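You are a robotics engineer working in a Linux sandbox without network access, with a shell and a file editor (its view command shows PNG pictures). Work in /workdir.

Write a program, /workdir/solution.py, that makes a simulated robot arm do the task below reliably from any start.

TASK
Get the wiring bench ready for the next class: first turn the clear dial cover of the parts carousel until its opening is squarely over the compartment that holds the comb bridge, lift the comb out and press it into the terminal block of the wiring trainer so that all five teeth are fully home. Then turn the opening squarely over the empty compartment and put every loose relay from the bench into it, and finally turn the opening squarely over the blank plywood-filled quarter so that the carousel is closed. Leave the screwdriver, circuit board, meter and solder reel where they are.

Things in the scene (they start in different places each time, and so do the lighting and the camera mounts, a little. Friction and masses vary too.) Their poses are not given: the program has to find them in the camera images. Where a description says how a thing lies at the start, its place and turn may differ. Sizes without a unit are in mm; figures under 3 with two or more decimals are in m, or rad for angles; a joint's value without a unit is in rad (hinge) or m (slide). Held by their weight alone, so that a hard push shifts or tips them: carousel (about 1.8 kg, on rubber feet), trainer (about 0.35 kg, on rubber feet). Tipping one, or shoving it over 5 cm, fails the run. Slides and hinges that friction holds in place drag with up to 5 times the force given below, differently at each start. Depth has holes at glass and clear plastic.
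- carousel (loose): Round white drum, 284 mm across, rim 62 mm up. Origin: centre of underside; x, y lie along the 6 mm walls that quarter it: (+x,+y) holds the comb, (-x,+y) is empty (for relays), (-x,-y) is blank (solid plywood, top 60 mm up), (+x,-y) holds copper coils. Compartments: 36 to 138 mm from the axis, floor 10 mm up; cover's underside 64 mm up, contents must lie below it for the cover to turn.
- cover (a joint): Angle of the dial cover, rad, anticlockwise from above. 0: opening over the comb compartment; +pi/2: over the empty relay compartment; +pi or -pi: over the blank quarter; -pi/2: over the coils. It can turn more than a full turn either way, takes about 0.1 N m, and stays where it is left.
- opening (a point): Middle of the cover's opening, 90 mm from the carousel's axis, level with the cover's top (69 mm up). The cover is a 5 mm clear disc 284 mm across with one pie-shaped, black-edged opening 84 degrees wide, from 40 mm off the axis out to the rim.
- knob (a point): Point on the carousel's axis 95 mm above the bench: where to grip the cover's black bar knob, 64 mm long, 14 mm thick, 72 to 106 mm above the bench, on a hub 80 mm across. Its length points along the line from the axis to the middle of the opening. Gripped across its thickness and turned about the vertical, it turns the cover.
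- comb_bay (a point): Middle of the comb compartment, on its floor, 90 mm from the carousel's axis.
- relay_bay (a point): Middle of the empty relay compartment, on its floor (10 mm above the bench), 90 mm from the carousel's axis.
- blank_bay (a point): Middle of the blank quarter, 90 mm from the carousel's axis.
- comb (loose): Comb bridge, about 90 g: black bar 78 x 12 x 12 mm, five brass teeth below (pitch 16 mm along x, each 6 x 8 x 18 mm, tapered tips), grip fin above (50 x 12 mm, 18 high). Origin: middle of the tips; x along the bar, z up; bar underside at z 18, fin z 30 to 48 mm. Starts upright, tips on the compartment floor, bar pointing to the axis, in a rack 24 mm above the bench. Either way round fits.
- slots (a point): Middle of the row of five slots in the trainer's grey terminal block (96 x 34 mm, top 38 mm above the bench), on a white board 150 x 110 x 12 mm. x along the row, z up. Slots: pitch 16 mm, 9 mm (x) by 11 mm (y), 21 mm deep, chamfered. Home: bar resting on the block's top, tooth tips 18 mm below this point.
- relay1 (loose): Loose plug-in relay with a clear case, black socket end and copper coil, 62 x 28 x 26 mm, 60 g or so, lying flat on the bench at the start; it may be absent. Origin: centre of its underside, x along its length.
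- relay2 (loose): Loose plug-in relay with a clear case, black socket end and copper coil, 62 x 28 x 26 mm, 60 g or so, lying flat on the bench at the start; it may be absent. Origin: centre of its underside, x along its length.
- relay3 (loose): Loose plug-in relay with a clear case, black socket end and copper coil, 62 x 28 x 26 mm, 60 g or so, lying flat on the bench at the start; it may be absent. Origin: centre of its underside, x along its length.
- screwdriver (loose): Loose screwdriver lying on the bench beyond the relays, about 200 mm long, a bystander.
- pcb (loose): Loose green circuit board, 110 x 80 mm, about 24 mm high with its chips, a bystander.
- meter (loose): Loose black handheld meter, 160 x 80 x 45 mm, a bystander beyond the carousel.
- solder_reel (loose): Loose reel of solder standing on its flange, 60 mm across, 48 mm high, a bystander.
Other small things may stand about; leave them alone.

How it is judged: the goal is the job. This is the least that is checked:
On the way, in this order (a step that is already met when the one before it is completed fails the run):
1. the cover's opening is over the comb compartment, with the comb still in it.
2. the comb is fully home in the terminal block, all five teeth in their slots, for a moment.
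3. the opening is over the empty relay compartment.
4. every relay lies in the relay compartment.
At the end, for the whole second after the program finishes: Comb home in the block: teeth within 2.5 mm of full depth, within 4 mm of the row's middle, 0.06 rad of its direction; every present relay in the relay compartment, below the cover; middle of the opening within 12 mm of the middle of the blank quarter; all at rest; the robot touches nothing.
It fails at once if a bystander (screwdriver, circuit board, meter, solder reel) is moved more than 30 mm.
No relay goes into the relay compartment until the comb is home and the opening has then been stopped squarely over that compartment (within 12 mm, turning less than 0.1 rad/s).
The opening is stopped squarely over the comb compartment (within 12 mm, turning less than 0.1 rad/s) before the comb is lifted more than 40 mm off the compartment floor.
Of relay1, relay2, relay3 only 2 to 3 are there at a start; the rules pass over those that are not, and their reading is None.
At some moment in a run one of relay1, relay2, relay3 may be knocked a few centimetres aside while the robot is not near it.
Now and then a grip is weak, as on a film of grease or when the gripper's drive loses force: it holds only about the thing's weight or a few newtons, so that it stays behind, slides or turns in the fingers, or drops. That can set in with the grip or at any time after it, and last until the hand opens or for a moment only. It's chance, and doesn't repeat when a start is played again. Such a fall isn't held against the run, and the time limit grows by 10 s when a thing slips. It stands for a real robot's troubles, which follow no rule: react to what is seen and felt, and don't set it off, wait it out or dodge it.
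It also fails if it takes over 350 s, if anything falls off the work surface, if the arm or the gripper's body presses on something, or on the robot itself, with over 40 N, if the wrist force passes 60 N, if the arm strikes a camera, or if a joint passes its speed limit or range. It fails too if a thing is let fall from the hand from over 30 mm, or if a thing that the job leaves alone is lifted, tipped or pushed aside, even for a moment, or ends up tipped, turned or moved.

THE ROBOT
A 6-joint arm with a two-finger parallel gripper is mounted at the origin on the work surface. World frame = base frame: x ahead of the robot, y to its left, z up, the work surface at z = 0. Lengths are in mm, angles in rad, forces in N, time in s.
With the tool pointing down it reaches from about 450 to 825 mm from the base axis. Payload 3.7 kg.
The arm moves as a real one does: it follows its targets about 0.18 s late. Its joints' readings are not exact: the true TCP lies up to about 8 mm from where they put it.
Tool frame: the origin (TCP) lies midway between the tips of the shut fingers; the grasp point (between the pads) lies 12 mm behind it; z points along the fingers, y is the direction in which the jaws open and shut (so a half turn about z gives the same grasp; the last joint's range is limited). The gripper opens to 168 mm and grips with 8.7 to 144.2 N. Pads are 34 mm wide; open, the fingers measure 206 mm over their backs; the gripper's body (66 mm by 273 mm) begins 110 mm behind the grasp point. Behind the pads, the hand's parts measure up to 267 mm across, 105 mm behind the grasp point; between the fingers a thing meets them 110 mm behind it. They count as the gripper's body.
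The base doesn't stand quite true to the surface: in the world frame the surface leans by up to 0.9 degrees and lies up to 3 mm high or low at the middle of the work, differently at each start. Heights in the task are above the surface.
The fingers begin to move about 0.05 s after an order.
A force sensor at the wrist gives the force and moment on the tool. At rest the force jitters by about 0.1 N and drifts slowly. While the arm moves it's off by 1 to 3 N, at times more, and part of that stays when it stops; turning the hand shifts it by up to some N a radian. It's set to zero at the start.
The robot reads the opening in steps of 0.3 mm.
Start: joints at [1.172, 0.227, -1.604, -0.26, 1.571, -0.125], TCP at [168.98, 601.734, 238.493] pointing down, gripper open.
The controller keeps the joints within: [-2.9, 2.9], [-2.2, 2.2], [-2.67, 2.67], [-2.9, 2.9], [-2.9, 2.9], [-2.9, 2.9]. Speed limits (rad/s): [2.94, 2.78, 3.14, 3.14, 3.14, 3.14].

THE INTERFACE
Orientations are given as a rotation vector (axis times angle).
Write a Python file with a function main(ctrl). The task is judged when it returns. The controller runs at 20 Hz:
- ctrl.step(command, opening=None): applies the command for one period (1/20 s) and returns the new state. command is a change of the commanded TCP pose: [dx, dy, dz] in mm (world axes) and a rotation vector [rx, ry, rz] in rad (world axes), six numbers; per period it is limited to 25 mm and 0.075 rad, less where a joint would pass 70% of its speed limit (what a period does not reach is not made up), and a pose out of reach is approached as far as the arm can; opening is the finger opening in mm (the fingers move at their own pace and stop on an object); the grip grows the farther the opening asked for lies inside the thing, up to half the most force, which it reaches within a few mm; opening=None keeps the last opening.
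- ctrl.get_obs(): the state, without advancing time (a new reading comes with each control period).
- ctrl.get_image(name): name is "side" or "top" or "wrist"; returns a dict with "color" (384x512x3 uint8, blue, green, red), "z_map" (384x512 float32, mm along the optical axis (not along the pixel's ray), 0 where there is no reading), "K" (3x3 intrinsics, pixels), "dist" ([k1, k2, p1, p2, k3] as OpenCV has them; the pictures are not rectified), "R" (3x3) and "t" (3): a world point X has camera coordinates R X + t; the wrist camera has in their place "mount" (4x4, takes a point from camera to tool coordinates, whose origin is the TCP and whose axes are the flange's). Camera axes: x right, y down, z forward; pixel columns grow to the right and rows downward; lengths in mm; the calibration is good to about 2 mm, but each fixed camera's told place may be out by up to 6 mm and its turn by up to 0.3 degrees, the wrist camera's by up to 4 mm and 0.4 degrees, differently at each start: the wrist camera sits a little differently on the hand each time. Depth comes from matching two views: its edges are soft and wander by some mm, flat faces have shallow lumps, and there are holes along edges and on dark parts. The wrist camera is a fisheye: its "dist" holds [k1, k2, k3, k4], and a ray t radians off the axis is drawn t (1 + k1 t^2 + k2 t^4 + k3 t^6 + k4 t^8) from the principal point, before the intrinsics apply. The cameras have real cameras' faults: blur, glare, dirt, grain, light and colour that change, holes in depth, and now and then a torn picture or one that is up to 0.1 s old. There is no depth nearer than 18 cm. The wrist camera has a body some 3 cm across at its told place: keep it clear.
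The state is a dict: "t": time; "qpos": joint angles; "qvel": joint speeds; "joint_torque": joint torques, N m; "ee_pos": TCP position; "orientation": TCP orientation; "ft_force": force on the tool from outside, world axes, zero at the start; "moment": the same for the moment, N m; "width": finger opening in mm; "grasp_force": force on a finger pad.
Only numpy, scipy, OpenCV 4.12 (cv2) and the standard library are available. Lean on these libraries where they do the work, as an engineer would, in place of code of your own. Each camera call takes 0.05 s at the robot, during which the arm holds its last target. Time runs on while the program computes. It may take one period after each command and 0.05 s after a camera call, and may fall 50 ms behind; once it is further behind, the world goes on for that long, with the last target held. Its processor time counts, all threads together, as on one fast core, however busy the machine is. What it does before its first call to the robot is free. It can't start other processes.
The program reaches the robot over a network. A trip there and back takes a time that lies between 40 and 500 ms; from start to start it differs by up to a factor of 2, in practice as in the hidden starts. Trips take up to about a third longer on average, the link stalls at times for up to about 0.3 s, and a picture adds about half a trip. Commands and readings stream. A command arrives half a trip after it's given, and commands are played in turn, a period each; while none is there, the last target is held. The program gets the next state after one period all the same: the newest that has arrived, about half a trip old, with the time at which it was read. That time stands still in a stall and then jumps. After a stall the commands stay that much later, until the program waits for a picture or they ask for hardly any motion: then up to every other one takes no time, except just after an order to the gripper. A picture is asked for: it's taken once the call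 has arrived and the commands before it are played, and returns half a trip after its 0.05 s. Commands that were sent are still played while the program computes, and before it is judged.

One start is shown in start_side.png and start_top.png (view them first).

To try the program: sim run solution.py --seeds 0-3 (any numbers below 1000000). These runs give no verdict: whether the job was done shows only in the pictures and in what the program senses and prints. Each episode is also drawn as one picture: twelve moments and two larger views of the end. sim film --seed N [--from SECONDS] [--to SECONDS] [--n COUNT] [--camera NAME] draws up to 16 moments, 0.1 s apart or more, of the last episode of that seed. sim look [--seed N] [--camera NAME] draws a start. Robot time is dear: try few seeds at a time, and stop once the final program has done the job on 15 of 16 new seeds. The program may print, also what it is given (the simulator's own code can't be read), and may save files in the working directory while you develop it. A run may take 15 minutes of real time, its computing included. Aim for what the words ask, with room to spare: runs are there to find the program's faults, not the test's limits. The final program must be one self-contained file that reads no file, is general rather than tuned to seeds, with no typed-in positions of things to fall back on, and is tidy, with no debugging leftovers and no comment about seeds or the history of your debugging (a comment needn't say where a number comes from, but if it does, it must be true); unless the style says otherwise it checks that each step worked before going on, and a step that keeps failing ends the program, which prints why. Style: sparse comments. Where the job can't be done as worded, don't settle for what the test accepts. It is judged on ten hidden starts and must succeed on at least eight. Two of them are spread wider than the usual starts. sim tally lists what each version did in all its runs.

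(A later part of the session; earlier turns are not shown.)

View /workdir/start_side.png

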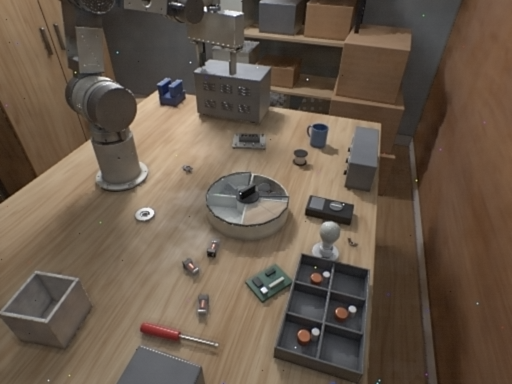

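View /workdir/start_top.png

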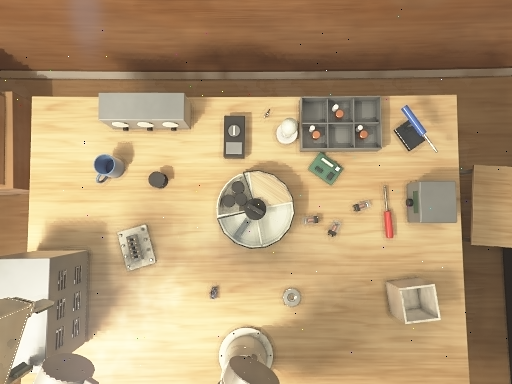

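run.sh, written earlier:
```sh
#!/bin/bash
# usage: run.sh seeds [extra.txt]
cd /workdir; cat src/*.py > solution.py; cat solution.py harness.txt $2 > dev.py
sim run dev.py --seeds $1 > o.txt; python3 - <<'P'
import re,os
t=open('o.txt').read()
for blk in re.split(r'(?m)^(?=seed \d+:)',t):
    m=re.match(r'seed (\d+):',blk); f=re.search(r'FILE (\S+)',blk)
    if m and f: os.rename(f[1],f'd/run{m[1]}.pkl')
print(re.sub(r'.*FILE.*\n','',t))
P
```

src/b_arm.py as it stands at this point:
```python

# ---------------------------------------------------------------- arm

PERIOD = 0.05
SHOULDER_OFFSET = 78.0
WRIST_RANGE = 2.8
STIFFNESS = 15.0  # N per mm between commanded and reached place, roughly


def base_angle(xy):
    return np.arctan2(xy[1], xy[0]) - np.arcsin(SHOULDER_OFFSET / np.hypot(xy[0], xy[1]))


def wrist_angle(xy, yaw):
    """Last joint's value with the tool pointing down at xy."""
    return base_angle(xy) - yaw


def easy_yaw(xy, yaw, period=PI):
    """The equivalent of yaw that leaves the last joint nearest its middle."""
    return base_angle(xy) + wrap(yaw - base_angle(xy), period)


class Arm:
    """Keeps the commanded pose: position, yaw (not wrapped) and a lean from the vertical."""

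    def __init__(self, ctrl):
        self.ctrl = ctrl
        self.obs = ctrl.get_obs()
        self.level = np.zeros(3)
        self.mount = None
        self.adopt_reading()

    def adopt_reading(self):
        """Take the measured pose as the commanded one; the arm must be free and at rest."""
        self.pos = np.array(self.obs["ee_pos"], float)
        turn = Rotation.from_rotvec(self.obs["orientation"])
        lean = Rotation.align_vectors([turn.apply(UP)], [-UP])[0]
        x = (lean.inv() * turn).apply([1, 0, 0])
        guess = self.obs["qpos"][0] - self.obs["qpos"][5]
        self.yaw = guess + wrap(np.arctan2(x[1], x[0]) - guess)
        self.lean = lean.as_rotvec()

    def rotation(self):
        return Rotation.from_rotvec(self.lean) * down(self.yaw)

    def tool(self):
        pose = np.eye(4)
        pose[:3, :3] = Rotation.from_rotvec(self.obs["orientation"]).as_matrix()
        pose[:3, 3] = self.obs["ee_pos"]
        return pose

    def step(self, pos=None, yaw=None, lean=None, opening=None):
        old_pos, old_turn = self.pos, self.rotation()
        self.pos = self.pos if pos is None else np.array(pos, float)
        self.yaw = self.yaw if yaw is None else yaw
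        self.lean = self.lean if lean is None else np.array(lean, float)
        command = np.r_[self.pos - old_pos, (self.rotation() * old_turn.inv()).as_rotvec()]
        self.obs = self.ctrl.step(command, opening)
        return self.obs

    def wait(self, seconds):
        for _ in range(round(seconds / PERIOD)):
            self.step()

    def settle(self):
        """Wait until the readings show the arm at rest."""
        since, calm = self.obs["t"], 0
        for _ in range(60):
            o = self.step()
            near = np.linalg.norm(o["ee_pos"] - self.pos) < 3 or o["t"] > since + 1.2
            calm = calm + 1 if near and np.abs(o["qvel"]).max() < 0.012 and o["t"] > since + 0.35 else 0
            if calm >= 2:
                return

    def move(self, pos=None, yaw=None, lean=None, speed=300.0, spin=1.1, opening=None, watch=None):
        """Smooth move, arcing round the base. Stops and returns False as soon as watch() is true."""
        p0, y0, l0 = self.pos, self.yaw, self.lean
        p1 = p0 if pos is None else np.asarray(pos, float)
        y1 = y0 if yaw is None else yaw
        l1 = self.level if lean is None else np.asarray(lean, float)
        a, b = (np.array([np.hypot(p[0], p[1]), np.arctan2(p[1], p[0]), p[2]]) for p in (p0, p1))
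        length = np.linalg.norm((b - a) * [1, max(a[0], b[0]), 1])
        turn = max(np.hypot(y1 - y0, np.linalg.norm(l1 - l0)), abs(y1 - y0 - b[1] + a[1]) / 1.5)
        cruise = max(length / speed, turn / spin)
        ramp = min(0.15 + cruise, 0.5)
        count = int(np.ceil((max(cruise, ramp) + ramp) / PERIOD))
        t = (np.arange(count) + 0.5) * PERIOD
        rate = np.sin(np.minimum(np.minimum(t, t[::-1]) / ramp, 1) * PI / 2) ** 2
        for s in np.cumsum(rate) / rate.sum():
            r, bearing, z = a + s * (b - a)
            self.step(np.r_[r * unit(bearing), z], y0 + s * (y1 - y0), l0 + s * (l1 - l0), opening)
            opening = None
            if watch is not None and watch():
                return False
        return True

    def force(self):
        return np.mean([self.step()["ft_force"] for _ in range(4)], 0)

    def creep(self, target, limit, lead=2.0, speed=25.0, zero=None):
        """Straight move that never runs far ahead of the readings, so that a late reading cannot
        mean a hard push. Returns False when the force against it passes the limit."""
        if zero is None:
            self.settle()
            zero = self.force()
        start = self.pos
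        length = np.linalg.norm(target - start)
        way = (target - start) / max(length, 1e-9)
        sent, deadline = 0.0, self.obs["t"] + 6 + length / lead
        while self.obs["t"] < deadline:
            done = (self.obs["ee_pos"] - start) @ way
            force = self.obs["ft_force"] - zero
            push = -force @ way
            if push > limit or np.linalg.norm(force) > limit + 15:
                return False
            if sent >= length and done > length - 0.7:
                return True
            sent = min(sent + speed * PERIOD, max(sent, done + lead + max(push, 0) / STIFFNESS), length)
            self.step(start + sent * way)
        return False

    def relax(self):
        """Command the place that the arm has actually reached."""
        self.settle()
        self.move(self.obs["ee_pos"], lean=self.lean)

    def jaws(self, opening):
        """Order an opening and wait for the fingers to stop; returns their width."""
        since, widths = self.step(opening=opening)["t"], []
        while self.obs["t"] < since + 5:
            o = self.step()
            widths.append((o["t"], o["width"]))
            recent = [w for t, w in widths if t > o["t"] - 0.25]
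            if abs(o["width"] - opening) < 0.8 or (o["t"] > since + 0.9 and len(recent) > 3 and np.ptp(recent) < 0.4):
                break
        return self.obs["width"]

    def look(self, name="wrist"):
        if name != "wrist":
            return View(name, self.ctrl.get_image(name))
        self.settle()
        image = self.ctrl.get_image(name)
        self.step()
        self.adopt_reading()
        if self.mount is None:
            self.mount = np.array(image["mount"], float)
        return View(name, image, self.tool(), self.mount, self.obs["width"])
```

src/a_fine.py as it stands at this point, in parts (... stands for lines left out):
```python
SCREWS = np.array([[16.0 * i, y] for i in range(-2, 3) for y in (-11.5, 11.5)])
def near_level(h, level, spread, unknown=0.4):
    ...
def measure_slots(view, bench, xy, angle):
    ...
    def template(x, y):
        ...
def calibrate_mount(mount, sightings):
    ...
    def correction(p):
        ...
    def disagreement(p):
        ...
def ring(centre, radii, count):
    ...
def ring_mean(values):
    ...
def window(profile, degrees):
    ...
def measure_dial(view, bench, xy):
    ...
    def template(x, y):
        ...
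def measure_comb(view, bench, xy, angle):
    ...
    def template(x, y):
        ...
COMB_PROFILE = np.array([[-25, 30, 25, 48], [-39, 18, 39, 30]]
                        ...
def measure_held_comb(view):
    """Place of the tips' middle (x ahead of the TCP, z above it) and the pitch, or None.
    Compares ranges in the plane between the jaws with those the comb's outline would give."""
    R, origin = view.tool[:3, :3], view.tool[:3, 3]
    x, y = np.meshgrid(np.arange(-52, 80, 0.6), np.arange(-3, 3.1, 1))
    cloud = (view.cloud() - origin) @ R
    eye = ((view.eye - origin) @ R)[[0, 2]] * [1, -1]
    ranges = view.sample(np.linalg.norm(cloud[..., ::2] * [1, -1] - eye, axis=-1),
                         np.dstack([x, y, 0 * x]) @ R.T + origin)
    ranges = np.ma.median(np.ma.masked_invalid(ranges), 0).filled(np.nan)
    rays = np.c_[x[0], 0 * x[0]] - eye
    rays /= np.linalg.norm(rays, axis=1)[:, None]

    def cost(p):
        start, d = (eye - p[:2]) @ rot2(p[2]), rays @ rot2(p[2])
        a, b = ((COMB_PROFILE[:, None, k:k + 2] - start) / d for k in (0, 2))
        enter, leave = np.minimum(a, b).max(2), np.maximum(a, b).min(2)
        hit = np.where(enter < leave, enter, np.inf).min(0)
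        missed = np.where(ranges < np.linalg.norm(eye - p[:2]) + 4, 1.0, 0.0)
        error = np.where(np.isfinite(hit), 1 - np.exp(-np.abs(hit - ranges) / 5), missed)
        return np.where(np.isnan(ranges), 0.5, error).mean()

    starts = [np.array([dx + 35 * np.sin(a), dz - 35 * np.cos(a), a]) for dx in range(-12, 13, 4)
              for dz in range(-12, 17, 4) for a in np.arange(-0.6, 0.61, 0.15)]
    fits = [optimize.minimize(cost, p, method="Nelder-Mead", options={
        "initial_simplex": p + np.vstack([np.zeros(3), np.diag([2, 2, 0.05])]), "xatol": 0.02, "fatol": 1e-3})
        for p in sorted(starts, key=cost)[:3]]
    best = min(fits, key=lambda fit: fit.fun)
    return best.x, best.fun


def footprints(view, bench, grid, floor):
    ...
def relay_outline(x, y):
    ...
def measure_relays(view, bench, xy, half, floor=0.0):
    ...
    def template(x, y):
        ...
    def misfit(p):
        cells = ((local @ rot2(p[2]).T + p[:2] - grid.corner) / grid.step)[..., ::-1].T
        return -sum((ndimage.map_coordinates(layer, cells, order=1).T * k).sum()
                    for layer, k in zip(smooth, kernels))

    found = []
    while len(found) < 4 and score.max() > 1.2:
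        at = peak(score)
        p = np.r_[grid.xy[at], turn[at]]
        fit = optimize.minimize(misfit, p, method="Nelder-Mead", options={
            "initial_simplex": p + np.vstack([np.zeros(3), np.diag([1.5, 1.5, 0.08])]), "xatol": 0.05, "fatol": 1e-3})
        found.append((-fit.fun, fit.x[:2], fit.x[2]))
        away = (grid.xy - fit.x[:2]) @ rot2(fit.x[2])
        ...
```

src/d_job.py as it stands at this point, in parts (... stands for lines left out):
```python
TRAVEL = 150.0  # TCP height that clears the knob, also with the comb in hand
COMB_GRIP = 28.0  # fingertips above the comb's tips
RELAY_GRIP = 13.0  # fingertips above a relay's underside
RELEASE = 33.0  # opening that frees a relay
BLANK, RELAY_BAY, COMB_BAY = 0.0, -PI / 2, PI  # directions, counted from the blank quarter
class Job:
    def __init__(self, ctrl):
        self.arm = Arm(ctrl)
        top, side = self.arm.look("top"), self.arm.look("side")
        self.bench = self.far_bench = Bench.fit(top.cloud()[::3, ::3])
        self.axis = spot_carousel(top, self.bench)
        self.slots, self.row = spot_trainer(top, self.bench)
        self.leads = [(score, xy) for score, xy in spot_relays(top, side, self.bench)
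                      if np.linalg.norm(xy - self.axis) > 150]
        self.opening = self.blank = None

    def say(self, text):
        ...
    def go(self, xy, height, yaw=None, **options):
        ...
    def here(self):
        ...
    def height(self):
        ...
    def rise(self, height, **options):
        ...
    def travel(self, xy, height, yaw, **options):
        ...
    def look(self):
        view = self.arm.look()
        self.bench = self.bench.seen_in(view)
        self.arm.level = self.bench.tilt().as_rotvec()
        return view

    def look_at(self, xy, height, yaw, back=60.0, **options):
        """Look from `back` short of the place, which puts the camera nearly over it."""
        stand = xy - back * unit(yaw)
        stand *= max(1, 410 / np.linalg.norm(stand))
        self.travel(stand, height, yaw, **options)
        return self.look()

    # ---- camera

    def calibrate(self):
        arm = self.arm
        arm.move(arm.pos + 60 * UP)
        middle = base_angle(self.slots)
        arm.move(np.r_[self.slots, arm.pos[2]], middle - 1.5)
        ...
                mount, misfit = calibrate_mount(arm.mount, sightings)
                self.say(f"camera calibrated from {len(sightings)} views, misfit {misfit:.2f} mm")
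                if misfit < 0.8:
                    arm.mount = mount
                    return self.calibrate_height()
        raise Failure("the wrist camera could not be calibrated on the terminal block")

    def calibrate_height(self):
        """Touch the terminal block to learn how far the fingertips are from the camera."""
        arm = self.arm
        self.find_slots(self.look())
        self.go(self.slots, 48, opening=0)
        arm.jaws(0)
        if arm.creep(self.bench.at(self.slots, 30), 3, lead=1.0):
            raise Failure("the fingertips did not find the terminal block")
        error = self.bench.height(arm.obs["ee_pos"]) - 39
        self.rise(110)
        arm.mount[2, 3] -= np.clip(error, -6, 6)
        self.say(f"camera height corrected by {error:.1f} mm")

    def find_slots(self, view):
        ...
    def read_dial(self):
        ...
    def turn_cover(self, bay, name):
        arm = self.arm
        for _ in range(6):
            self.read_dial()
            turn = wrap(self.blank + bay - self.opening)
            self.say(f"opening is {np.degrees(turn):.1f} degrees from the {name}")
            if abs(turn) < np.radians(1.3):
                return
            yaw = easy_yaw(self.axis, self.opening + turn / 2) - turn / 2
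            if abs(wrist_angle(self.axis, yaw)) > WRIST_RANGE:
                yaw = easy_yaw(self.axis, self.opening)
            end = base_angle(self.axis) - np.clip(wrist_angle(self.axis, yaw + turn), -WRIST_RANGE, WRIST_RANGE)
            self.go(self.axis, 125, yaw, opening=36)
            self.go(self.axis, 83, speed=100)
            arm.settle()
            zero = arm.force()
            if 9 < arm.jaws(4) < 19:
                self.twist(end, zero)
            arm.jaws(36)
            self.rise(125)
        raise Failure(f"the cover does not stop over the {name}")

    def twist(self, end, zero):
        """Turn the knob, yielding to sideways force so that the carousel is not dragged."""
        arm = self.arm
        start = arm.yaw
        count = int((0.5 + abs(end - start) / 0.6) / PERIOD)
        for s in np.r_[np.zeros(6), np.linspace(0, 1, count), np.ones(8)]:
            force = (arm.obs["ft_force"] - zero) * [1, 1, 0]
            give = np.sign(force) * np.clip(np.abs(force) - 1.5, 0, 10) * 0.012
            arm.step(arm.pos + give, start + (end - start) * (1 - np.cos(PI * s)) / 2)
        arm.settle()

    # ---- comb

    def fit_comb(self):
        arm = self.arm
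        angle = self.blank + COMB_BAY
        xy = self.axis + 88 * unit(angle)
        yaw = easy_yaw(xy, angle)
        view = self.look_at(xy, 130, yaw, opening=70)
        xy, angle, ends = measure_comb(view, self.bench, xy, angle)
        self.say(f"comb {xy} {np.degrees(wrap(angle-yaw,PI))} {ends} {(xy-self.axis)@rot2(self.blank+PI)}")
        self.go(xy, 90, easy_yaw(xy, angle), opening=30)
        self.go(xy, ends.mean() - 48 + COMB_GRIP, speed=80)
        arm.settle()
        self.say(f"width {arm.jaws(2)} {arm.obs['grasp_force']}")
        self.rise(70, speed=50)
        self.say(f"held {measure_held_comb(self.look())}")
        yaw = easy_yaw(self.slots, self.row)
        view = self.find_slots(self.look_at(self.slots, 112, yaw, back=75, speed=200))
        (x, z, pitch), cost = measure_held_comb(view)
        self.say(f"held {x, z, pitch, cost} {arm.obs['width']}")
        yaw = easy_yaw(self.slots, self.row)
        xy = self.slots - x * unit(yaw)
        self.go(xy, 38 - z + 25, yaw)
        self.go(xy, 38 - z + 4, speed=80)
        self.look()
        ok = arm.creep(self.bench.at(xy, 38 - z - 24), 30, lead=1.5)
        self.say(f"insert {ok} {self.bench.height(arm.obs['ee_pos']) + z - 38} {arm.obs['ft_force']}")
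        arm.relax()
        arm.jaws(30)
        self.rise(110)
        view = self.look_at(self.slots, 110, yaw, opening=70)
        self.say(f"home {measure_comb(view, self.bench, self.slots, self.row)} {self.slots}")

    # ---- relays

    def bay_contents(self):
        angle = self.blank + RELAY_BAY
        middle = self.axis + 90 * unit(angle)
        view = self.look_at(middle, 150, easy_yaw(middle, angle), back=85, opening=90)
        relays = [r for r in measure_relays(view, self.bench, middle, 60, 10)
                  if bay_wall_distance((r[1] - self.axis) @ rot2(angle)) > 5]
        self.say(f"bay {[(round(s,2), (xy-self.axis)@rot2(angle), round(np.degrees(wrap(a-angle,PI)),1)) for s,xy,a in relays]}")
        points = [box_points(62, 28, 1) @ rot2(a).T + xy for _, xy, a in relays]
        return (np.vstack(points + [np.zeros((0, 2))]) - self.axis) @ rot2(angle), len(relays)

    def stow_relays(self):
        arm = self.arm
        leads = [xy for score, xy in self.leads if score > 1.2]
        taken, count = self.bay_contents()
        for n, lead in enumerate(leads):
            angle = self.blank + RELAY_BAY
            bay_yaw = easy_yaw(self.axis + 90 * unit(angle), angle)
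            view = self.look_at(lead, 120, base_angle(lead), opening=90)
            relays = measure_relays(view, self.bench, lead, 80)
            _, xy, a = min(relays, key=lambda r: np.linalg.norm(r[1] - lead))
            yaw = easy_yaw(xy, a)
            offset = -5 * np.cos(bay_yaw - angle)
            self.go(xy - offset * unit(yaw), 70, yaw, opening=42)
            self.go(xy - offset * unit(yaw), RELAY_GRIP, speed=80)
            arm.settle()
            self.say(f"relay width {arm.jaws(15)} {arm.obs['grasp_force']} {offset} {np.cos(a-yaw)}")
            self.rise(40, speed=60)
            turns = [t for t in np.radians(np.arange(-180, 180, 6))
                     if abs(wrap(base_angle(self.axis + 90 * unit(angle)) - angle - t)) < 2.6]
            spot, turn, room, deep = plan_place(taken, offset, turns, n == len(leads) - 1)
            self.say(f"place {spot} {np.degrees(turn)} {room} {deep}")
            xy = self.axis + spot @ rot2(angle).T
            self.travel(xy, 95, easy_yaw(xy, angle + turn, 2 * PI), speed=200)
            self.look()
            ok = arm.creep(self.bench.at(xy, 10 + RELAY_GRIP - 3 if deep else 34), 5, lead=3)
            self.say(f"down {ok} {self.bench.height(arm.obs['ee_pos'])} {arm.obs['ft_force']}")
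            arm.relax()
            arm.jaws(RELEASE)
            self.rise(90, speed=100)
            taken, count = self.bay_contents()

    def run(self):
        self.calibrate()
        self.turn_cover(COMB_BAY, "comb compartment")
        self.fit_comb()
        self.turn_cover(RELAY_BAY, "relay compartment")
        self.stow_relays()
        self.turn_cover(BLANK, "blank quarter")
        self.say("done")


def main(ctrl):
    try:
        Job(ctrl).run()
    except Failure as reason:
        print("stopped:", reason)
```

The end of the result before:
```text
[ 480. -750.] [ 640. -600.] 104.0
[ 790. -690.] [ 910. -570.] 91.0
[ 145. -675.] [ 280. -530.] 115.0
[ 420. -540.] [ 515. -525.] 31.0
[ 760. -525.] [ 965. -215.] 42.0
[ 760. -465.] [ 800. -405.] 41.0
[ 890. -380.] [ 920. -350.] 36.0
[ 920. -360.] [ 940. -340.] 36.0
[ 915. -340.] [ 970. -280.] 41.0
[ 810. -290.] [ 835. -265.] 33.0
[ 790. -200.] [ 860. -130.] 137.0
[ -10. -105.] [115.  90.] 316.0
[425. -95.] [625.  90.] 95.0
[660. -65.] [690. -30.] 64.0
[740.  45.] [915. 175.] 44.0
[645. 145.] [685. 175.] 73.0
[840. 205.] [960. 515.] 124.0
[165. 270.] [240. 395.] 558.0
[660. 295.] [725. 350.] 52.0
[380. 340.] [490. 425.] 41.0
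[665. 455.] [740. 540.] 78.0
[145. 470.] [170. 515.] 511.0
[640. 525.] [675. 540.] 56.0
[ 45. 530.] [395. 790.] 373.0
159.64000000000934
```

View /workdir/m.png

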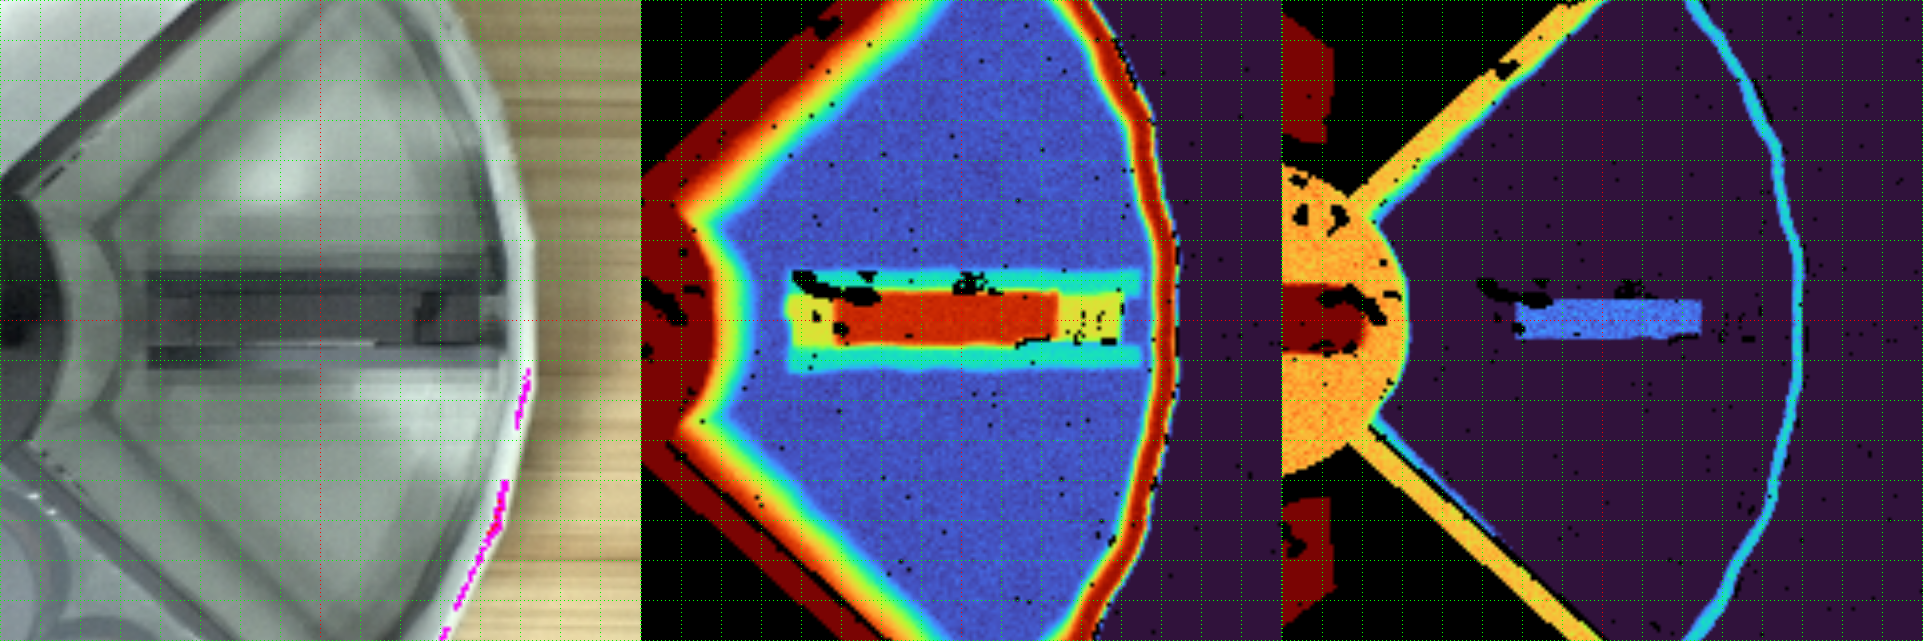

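```bash
cd /workdir; python3 - <<'E'
s=open('src/b_arm.py').read()
i=s.index("    def creep(self"); j=s.index("    def jaws(self")
s=s[:i]+'''    def creep(self, target, limit=4.0, lead=1.5):
        """Straight move that stays within `lead` of the last reading, so that a late reading cannot
        mean a hard push. On meeting a force above the limit it yields and returns False."""
        self.settle()
        zero, start = self.force(), self.pos
        length = np.linalg.norm(target - start)
        way = (target - start) / max(length, 1e-9)
        sent, furthest, advanced = 0.0, 0.0, self.obs["t"]
        while self.obs["t"] < advanced + 2.5:
            done = (self.obs["ee_pos"] - start) @ way
            force = self.obs["ft_force"] - zero
            if -force @ way > limit or np.linalg.norm(force) > limit + 10:
                break
            if sent >= length and done > length - 0.5:
                return True
            if done > furthest + 0.3:
                furthest, advanced = done, self.obs["t"]
            sent = min(sent + 0.4, max(sent, done + lead), length)
            self.step(start + sent * way)
        self.step(start + (done - 0.2) * way)
        self.wait(0.3)
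        return False

'''+s[j:]
s=s.replace("STIFFNESS = 15.0  # N per mm between commanded and reached place, roughly\n","")
open('src/b_arm.py','w').write(s)

s=open('src/a_fine.py').read()
s=s.replace('''        found.append((-fit.fun, fit.x[:2], fit.x[2]))
''','''        grey = view.sample(view.color.mean(2), bench.at(local @ rot2(fit.x[2]).T + fit.x[:2], floor + 26))
        if np.median(grey[kernels[2] > 0]) < 0.85 * np.median(grey[kernels[1] > 0]):
            found.append((-fit.fun, fit.x[:2], fit.x[2]))
''')
s=s.replace('''    return best.x, best.fun
''','''    return best.x if best.fun < 0.4 else None
''')
s+='''

def measure_held_socket(view):
    """Middle of a held relay's socket in the tool frame: x ahead of the TCP, z above it."""
    p = (view.cloud() - view.tool[:3, 3]) @ view.tool[:3, :3]
    p = p[in_box(p[..., 0], p[..., 1], 100, 12) & (np.abs(p[..., 2]) < 32)]
    if len(p) < 40:
        return None
    p = p[p[:, 2] < np.percentile(p[:, 2], 25) + 3]
    return np.array([np.mean(np.percentile(p[:, 0], [5, 95])), -np.median(p[:, 2])])
'''
open('src/a_fine.py','w').write(s)

s=open('src/d_job.py').read()
i=s.index("    # ---- camera"); j=s.index("    def calibrate_height")
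s=s[:i]+'''    def grip(self, thickness):
        """Close on a thing; True if it is about as thick as expected and firmly held."""
        self.arm.settle()
        width = self.arm.jaws(max(thickness - 10, 0))
        return abs(width - thickness) < 4 and self.arm.obs["grasp_force"] > 30

    def slipped(self, thickness):
        return lambda: self.arm.obs["width"] < thickness - 5

    # ---- camera

    def calibrate(self):
        arm = self.arm
        arm.move(arm.pos + 60 * UP)
        arm.move(np.r_[self.slots, arm.pos[2]], base_angle(self.slots) - 1.5)
        self.go(self.slots, 125)
        for _ in range(3):
            sightings = []
            for turn in (-1.5, 0, 1.5):
                arm.move(yaw=base_angle(self.slots) + turn, lean=arm.lean)
                view = self.look()
                found = measure_slots(view, self.bench, self.slots, self.row)
                if found:
                    self.slots, self.row = found
                    sightings.append((view.tool, self.bench.at(self.slots, 38), self.bench.tilt().apply(UP)))
            if len(sightings) >= 2:
                mount, misfit = calibrate_mount(arm.mount, sightings)
                self.say(f"camera calibrated from {len(sightings)} views, misfit {misfit:.2f} mm")
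                if misfit < 0.8:
                    arm.mount = mount
                    return self.calibrate_height()
        raise Failure("the wrist camera could not be calibrated on the terminal block")

'''+s[j:]
s=s.replace("self.bench = self.far_bench =","self.bench =")
s=s.replace('''        self.go(self.slots, 48, opening=0)
        arm.jaws(0)
        if arm.creep(self.bench.at(self.slots, 30), 3, lead=1.0):''','''        arm.jaws(0)
        self.go(self.slots, 47, speed=120)
        if arm.creep(self.bench.at(self.slots, 30), 2.5, lead=1.2):''')
s=s.replace('''            if 9 < arm.jaws(4) < 19:''','''            if self.grip(14):''')
s=s.replace('''            force = (arm.obs["ft_force"] - zero) * [1, 1, 0]
            give = np.sign(force) * np.clip(np.abs(force) - 1.5, 0, 10) * 0.012''','''            force = arm.obs["ft_force"] - zero
            give = np.sign(force) * np.clip(np.abs(force) - 2, 0, 12) * 0.003''')
i=s.index("    # ---- comb"); j=s.index("    def run(self")
s=s[:i]+'''    # ---- comb

    def fit_comb(self):
        angle = self.blank + COMB_BAY
        place = (self.axis + 90 * unit(angle), angle, 130)
        for _ in range(6):
            xy, angle, height = place
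            view = self.look_at(xy, height, easy_yaw(xy, angle), opening=70)
            comb = measure_comb(view, self.bench, xy, angle)
            self.say(f"comb {comb}")
            if comb is None:
                raise Failure("the comb is not in sight")
            if np.linalg.norm(comb[0] - self.slots) < 30:
                self.find_slots(view)
                if self.comb_home(*comb):
                    return
            if self.lift_comb(*comb) and self.insert_comb():
                place = (self.slots, self.row, 115)
        raise Failure("the comb does not go home")

    def comb_home(self, xy, angle, ends):
        proud = ends.max() - 68
        self.say(f"comb stands {proud:.1f} mm proud, {np.linalg.norm(xy - self.slots):.1f} mm off the row's middle")
        return proud < 1.8 and np.linalg.norm(xy - self.slots) < 3.5 and abs(wrap(angle - self.row, PI)) < 0.07

    def lift_comb(self, xy, angle, ends):
        arm = self.arm
        self.go(xy, 90, easy_yaw(xy, angle), opening=32)
        arm.settle()
        self.go(xy, ends.mean() - 48 + COMB_GRIP, speed=70)
        if self.grip(12):
            self.rise(self.height() + 18, speed=40)
            arm.settle()
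            if not self.slipped(12)():
                return True
        self.say("the comb was not gripped")
        arm.jaws(32)
        return False

    def insert_comb(self):
        arm = self.arm
        view = self.find_slots(self.look_at(self.slots, 115, easy_yaw(self.slots, self.row), back=75, speed=200))
        held = measure_held_comb(view)
        self.say(f"held {held} {arm.obs['width']}")
        if held is None or self.slipped(12)():
            raise Failure("the comb was dropped")
        x, z, pitch = held
        yaw = easy_yaw(self.slots, self.row)
        tips = self.bench.at(self.slots, 38)
        lean = self.bench.tilt() * Rotation.from_rotvec(np.r_[pitch * unit(yaw + PI / 2), 0])
        entry = tips - (lean * down(yaw)).apply([x, 0, -z])
        normal = self.bench.tilt().apply(UP)
        arm.move(entry + 25 * normal, yaw, lean.as_rotvec())
        arm.move(entry + 3 * normal, yaw, arm.lean, speed=60)
        arm.creep(entry - 22 * normal, 6)
        depth = (entry - arm.obs["ee_pos"]) @ normal
        self.say(f"teeth are {depth:.1f} mm in")
        if depth < 8:
            raise Failure("the teeth do not enter the slots")
        arm.jaws(32)
        arm.move(arm.pos + 40 * normal, lean=arm.lean, speed=100)
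        return True

    # ---- relays

    def bay_frame(self):
        angle = self.blank + RELAY_BAY
        return self.axis + 90 * unit(angle), angle

    def inspect_bay(self):
        """Points of what lies in the relay compartment (in its frame), and the relays among it."""
        middle, angle = self.bay_frame()
        view = self.look_at(middle, 160, easy_yaw(middle, angle), back=85, opening=110)
        found = measure_dial(view, self.bench, self.axis)
        if found and abs(wrap(found[2] - self.blank)) < 0.05:
            self.axis, self.opening, self.blank = found
        middle, angle = self.bay_frame()
        relays = [r for r in measure_relays(view, self.bench, middle, 70, 10)
                  if bay_wall_distance((r[1] - self.axis) @ rot2(angle)) > 5]
        self.say(f"bay {[(round(s,2), (xy-self.axis)@rot2(angle), round(np.degrees(wrap(a-angle,PI)),1)) for s,xy,a in relays]}")
        points = [box_points(62, 28, 1) @ rot2(a).T + xy for _, xy, a in relays]
        return (np.vstack(points + [np.zeros((0, 2))]) - self.axis) @ rot2(angle), len(relays)

    def on_bench(self, xy):
        return np.linalg.norm(xy - self.axis) > 150

    def survey_relays(self):
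        """Places of the relays on the bench, from high over where the fixed cameras saw them."""
        zone = np.mean([xy for score, xy in self.spots[:3] if score > 0.8 * self.spots[0][0]], 0)
        view = self.look_at(zone, 280, base_angle(zone), back=90, opening=168)
        return [xy for _, xy, _ in measure_relays(view, self.bench, zone, 270) if self.on_bench(xy)]

    def stow_relays(self):
        taken, count = self.inspect_bay()
        leads = self.survey_relays()
        leads += [xy for score, xy in self.spots
                  if score > 1.3 and all(np.linalg.norm(xy - other) > 70 for other in leads)]
        for _ in range(10):
            if count == 3:
                return
            leads = leads or self.survey_relays()
            if not leads:
                if count < 2:
                    raise Failure(f"only {count} relay is stowed and no other is in sight")
                return
            lead = leads.pop(0)
            view = self.look_at(lead, 115, base_angle(lead), opening=90)
            relays = [r for r in measure_relays(view, self.bench, lead, 100) if self.on_bench(r[1])]
            if not relays:
                continue
            _, xy, a = min(relays, key=lambda r: np.linalg.norm(r[1] - lead))
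            if np.linalg.norm(xy - lead) > 50:
                leads = [xy] + [other for other in leads if np.linalg.norm(other - xy) > 30]
                continue
            obstacles = self.obstacles(view, xy, a, relays)
            if self.stow(xy, a, obstacles, taken, count == 2 or not leads):
                taken, count = self.inspect_bay()
            else:
                leads.insert(0, self.here())
        raise Failure("the relays could not all be stowed")

    def obstacles(self, view, xy, angle, relays):
        """Points around a relay that a fingertip must not come down on."""
        cloud = view.cloud()
        tall = ndimage.binary_opening((self.bench.height(cloud) > RELAY_GRIP - 5) & view.unhidden())
        points = self.bench.foot(cloud[tall])
        points = points[box_distance((points - xy) @ rot2(angle), 0, 62, 28) > 4]
        others = [box_points(62, 28, 2) @ rot2(a).T + p for _, p, a in relays if p is not xy]
        return np.vstack([points, ring(self.axis, [143], 400)[1][:, 0]] + others)

    def stow(self, xy, angle, obstacles, taken, last):
        arm = self.arm
        middle, bay = self.bay_frame()
        yaw = easy_yaw(xy, angle)
        outward = np.cos(easy_yaw(middle, bay) - bay)
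        options = [(shift * outward, opening) for shift in (5, 0, -5, 10, -10, 15, -15) for opening in (44, 39, 35)]
        rooms = [finger_room(obstacles, xy + shift * unit(yaw), yaw, opening) for shift, opening in options]
        choice = np.argmax(np.minimum(rooms, 4) - [0.05 * abs(shift - 5 * outward) for shift, _ in options])
        shift, opening = options[choice]
        self.say(f"relay at {xy} grip {shift, opening, rooms[choice]}")
        if rooms[choice] < 1:
            raise Failure("no room for the fingers beside a relay")
        spot = xy + shift * unit(yaw)
        self.go(spot, 90, yaw, opening=opening)
        self.go(spot, 45, speed=150)
        arm.settle()
        self.go(spot, RELAY_GRIP, speed=60)
        if not self.grip(28):
            self.say("the relay was not gripped")
            arm.jaws(opening)
            return False
        slipped = self.slipped(26)
        turns = [t for t in np.radians(np.arange(-180, 180, 6)) if abs(wrap(base_angle(middle) - bay - t)) < 2.6]
        place, turn, room, deep = plan_place(taken, -shift, turns, last)
        self.say(f"place {place} {np.degrees(turn)} {room} {deep}")
        entry = place * [1, 0.8 if deep else 1]
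        place, entry = (self.axis + p @ rot2(bay).T for p in (place, entry))
        if not (self.rise(45, speed=60, watch=slipped) and self.travel(
                entry, 105, easy_yaw(place, bay + turn, 2 * PI), speed=200, watch=slipped)):
            self.say("the relay slipped out")
            return False
        socket = measure_held_socket(self.look())
        self.say(f"socket {socket} expected {17 * np.cos(angle - yaw) - shift:.1f}")
        self.go(entry, 56, speed=50)
        self.go(place, 52, speed=30)
        if deep:
            self.go(place, 10 + RELAY_GRIP + 4, speed=40)
        arm.creep(self.bench.at(place, 10 + RELAY_GRIP - 4 if deep else 37.5))
        self.say(f"down {self.bench.height(arm.obs['ee_pos'])} {arm.obs['ft_force']} {arm.obs['width']}")
        arm.jaws(RELEASE)
        self.rise(85, speed=70)
        return True

'''+s[j:]
s=s.replace('''        self.leads = [(score, xy) for score, xy in spot_relays(top, side, self.bench)
                      if np.linalg.norm(xy - self.axis) > 150]
''','''        self.spots = [(score, xy) for score, xy in spot_relays(top, side, self.bench) if self.on_bench(xy)]
        if not self.spots:
            raise Failure("no relay is visible")
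''')
open('src/d_job.py','w').write(s)
E
time ./run.sh 1-3
```

```text
seed 1: ran (180.42 s, 9.38 s of it while the program computed)
  peaks (forces smoothed over 0.04 s; joint_speed as a share of its limit): {'wrist_N': 27.73, 'joint_speed': 0.35}
  printed:
      14.9 s  camera calibrated from 3 views, misfit 0.15 mm
      25.3 s  camera height corrected by -1.3 mm
      29.3 s  opening is 103.6 degrees from the comb compartment
      43.1 s  opening is -0.5 degrees from the comb compartment
      48.1 s  comb (array([607.57, -50.32]), 4.709842205047607, array([58.41, 58.42]))
      60.1 s  held [ -0.08 -27.44   0.  ] 11.665999999999999
      70.3 s  teeth are 16.6 mm in
      74.4 s  comb (array([397.55, 334.38]), 2.7363038063049316, array([68.52, 68.45]))
      74.4 s  comb stands 0.5 mm proud, 0.2 mm off the row's middle
      78.6 s  opening is 90.2 degrees from the relay compartment
      90.9 s  opening is -0.1 degrees from the relay compartment
      92.9 s  bay []
     102.0 s  relay at [ 361.98 -405.71] grip (5.0, 44, 8.262679547788881)
     107.8 s  place [ 97. -30.] 0.0 3.4828900272006393 True
     115.4 s  socket [12.83 12.9 ] expected 12.0
     121.8 s  down 22.755658353783637 [-2.98  0.98 12.78] 27.63
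     126.7 s  bay [(1.64, array([ 91.51, -28.8 ]), -0.5)]
     131.0 s  relay at [ 424.73 -352.16] grip (5.0, 44, 99.0)
     136.8 s  place [93. 13.] 0.0 13.439829634880901 False
     144.1 s  socket [12.62 12.75] expected 12.0
     151.5 s  down 37.62630060498354 [-0.49  0.5  -0.47] 27.63
     156.2 s  bay [(1.62, array([ 91.63, -29.08]), -0.1), (1.6, array([88.82, 19.24]), -0.1)]
     166.6 s  opening is 89.7 degrees from the blank quarter
     178.8 s  opening is -0.3 degrees from the blank quarter
     178.8 s  done
seed 2: ran (199.97 s, 8.41 s of it while the program computed)
  peaks (forces smoothed over 0.04 s; joint_speed as a share of its limit): {'wrist_N': 16.89, 'joint_speed': 0.37}
  printed:
      14.6 s  camera calibrated from 3 views, misfit 0.08 mm
      24.5 s  camera height corrected by -0.0 mm
      28.8 s  opening is 139.4 degrees from the comb compartment
      44.4 s  opening is 0.2 degrees from the comb compartment
      48.6 s  comb (array([686.23, -36.09]), 5.430520534515381, array([58.51, 58.29]))
      60.9 s  held [  1.91 -27.33   0.01] 11.665999999999999
      71.3 s  teeth are 17.0 mm in
      75.2 s  comb (array([408.33, 441.61]), 0.8263606429100037, array([68.54, 68.39]))
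      75.2 s  comb stands 0.5 mm proud, 0.9 mm off the row's middle
      79.6 s  opening is 90.3 degrees from the relay compartment
      92.2 s  opening is 0.3 degrees from the relay compartment
      94.2 s  bay []
     103.1 s  relay at [ 507.89 -112.51] grip (5.0, 44, 22.26321094318027)
     109.6 s  place [ 97. -30.] 0.0 3.4828900272006393 True
     115.6 s  socket [-23.32  12.84] expected -22.0
     121.8 s  down 22.891546012469306 [-3.29 -0.2  12.69] 27.63
     126.7 s  bay [(1.61, array([ 92.34, -28.81]), -0.0)]
     130.7 s  relay at [ 499.41 -312.99] grip (5.0, 44, 89.5761870851822)
     136.6 s  place [97. 30.] 0.0 3.4828900272006393 True
     143.7 s  socket [12.74 12.74] expected 12.0
     150.1 s  down 22.774394394228388 [-3.29 -1.   12.72] 27.63
     155.1 s  bay [(1.63, array([ 92.21, -28.56]), 0.4), (1.61, array([93.08, 30.79]), 0.8)]
     159.4 s  relay at [ 549.52 -431.3 ] grip (5.0, 44, 36.0598552643567)
     165.4 s  place [67.  1.] -180.0 0.5 False
     172.6 s  socket [13.82 12.8 ] expected 12.0
     180.0 s  down 37.83094650976281 [ 0.05  0.22 -0.49] 27.63
     187.2 s  bay [(1.56, array([ 92.21, -29.22]), 1.7), (1.45, array([93.29, 31.85]), -0.3), (1.39, array([68.08,  4.73]), 0.9)]
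    stopped: the carousel's dial cannot be read
seed 3: ran (197.16 s, 7.92 s of it while the program computed)
  peaks (forces smoothed over 0.04 s; joint_speed as a share of its limit): {'wrist_N': 29.9, 'joint_speed': 0.38}
  printed:
      14.9 s  camera calibrated from 3 views, misfit 0.08 mm
      25.9 s  camera height corrected by -2.9 mm
      29.8 s  opening is 70.9 degrees from the comb compartment
      44.3 s  opening is 0.2 degrees from the comb compartment
      46.8 s  comb (array([624.15, -11.96]), 5.445427417755127, array([58.33, 58.24]))
      58.5 s  held [ -0.04 -27.09   0.  ] 11.665999999999999
      68.8 s  teeth are 17.0 mm in
      72.9 s  comb (array([428.92, 380.99]), 0.4965020716190338, array([68.29, 68.18]))
      72.9 s  comb stands 0.3 mm proud, 0.8 mm off the row's middle
      76.7 s  opening is 90.2 degrees from the relay compartment
      89.3 s  opening is 0.6 degrees from the relay compartment
      91.3 s  bay []
     100.1 s  relay at [ 492.15 -422.94] grip (5.0, 44, 57.57762839086653)
     105.6 s  place [ 97. -30.] 0.0 3.4828900272006393 True
     113.1 s  socket [13.7  12.94] expected 12.0
     119.4 s  down 22.780061372745593 [-3.49 -0.22 13.24] 27.63
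     124.5 s  bay [(1.64, array([ 93.96, -28.65]), -0.8)]
     128.4 s  relay at [ 487.42 -244.24] grip (5.0, 44, 26.621895371303417)
     134.1 s  place [97. 30.] 0.0 3.4828900272006393 True
     140.9 s  socket [13.43 12.76] expected 12.0
     147.1 s  down 22.815432883015454 [-3.22 -0.04 12.37] 27.63
     152.0 s  bay [(1.63, array([ 93.78, -28.77]), -0.6), (1.58, array([93.72, 31.33]), 1.0)]
     156.3 s  relay at [ 398.28 -291.46] grip (5.0, 44, 99.0)
     162.3 s  place [97.  1.] -180.0 1.5 False
     169.5 s  socket [13.09 12.81] expected 12.0
     177.0 s  down 37.88802708612649 [ 0.29  0.42 -0.9 ] 27.63
     184.2 s  bay [(1.45, array([ 93.83, -29.48]), -2.2), (1.38, array([93.91, 32.23]), 2.9), (1.25, array([97.62,  3.06]), -3.9)]
    stopped: the carousel's dial cannot be read
seed 1 drawn, picture: /workdir/pics/film_22_1.png
seed 2 drawn, picture: /workdir/pics/film_22_2.png
seed 3 drawn, picture: /workdir/pics/film_22_3.png
3 run


real	3m58.153s
user	0m0.079s
sys	0m0.018s
```

```bash
cd /workdir; cat >> lib.py <<'E'
def peaks(s,thr=12):
    V,L=load(s); F=np.linalg.norm(L[:,7:10],axis=1); lab,n=ndimage.label(F>thr)
    for i in range(1,n+1):
        m=np.where(lab==i)[0]; k=m[np.argmax(F[m])]; print(s,L[k,0].round(1),len(m),L[k,7:10].round(1),L[k,1:4].round())
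E
python3 - <<'E'
exec(open('lib.py').read())
for s in(1,2,3): peaks(s)
sheet(2,120,190,True,4)
E
```

View /workdir/m.png

View /workdir/pics/film_22_1.png

```text
1 24.6 16 [-12.7  -9.   23.2] [398. 335.  35.]
1 85.5 17 [-11.2  -1.3  13.5] [607.  39.  76.]
1 121.8 8 [-3.   1.  12.8] [703.  11.  14.]
2 23.3 2 [-6.1 -5.3 11.8] [409. 440.  37.]
2 23.8 9 [-7.1 -6.6 14.6] [409. 440.  37.]
2 71.2 7 [-2.4 -2.8 13.8] [409. 440.  46.]
2 121.7 6 [-4.1 -0.2 13. ] [723.  71.  17.]
2 150.4 7 [-3.1 -1.1 12.9] [685. 116.  17.]
3 24.9 10 [-14.4 -10.1  24.6] [429. 380.  30.]
3 68.9 3 [-2.8 -2.1 14.9] [430. 381.  39.]
3 119.6 7 [-3.9 -0.5 14.7] [655.  99.  15.]
3 147.1 8 [-3.5  0.1 12.5] [614. 143.  15.]
```

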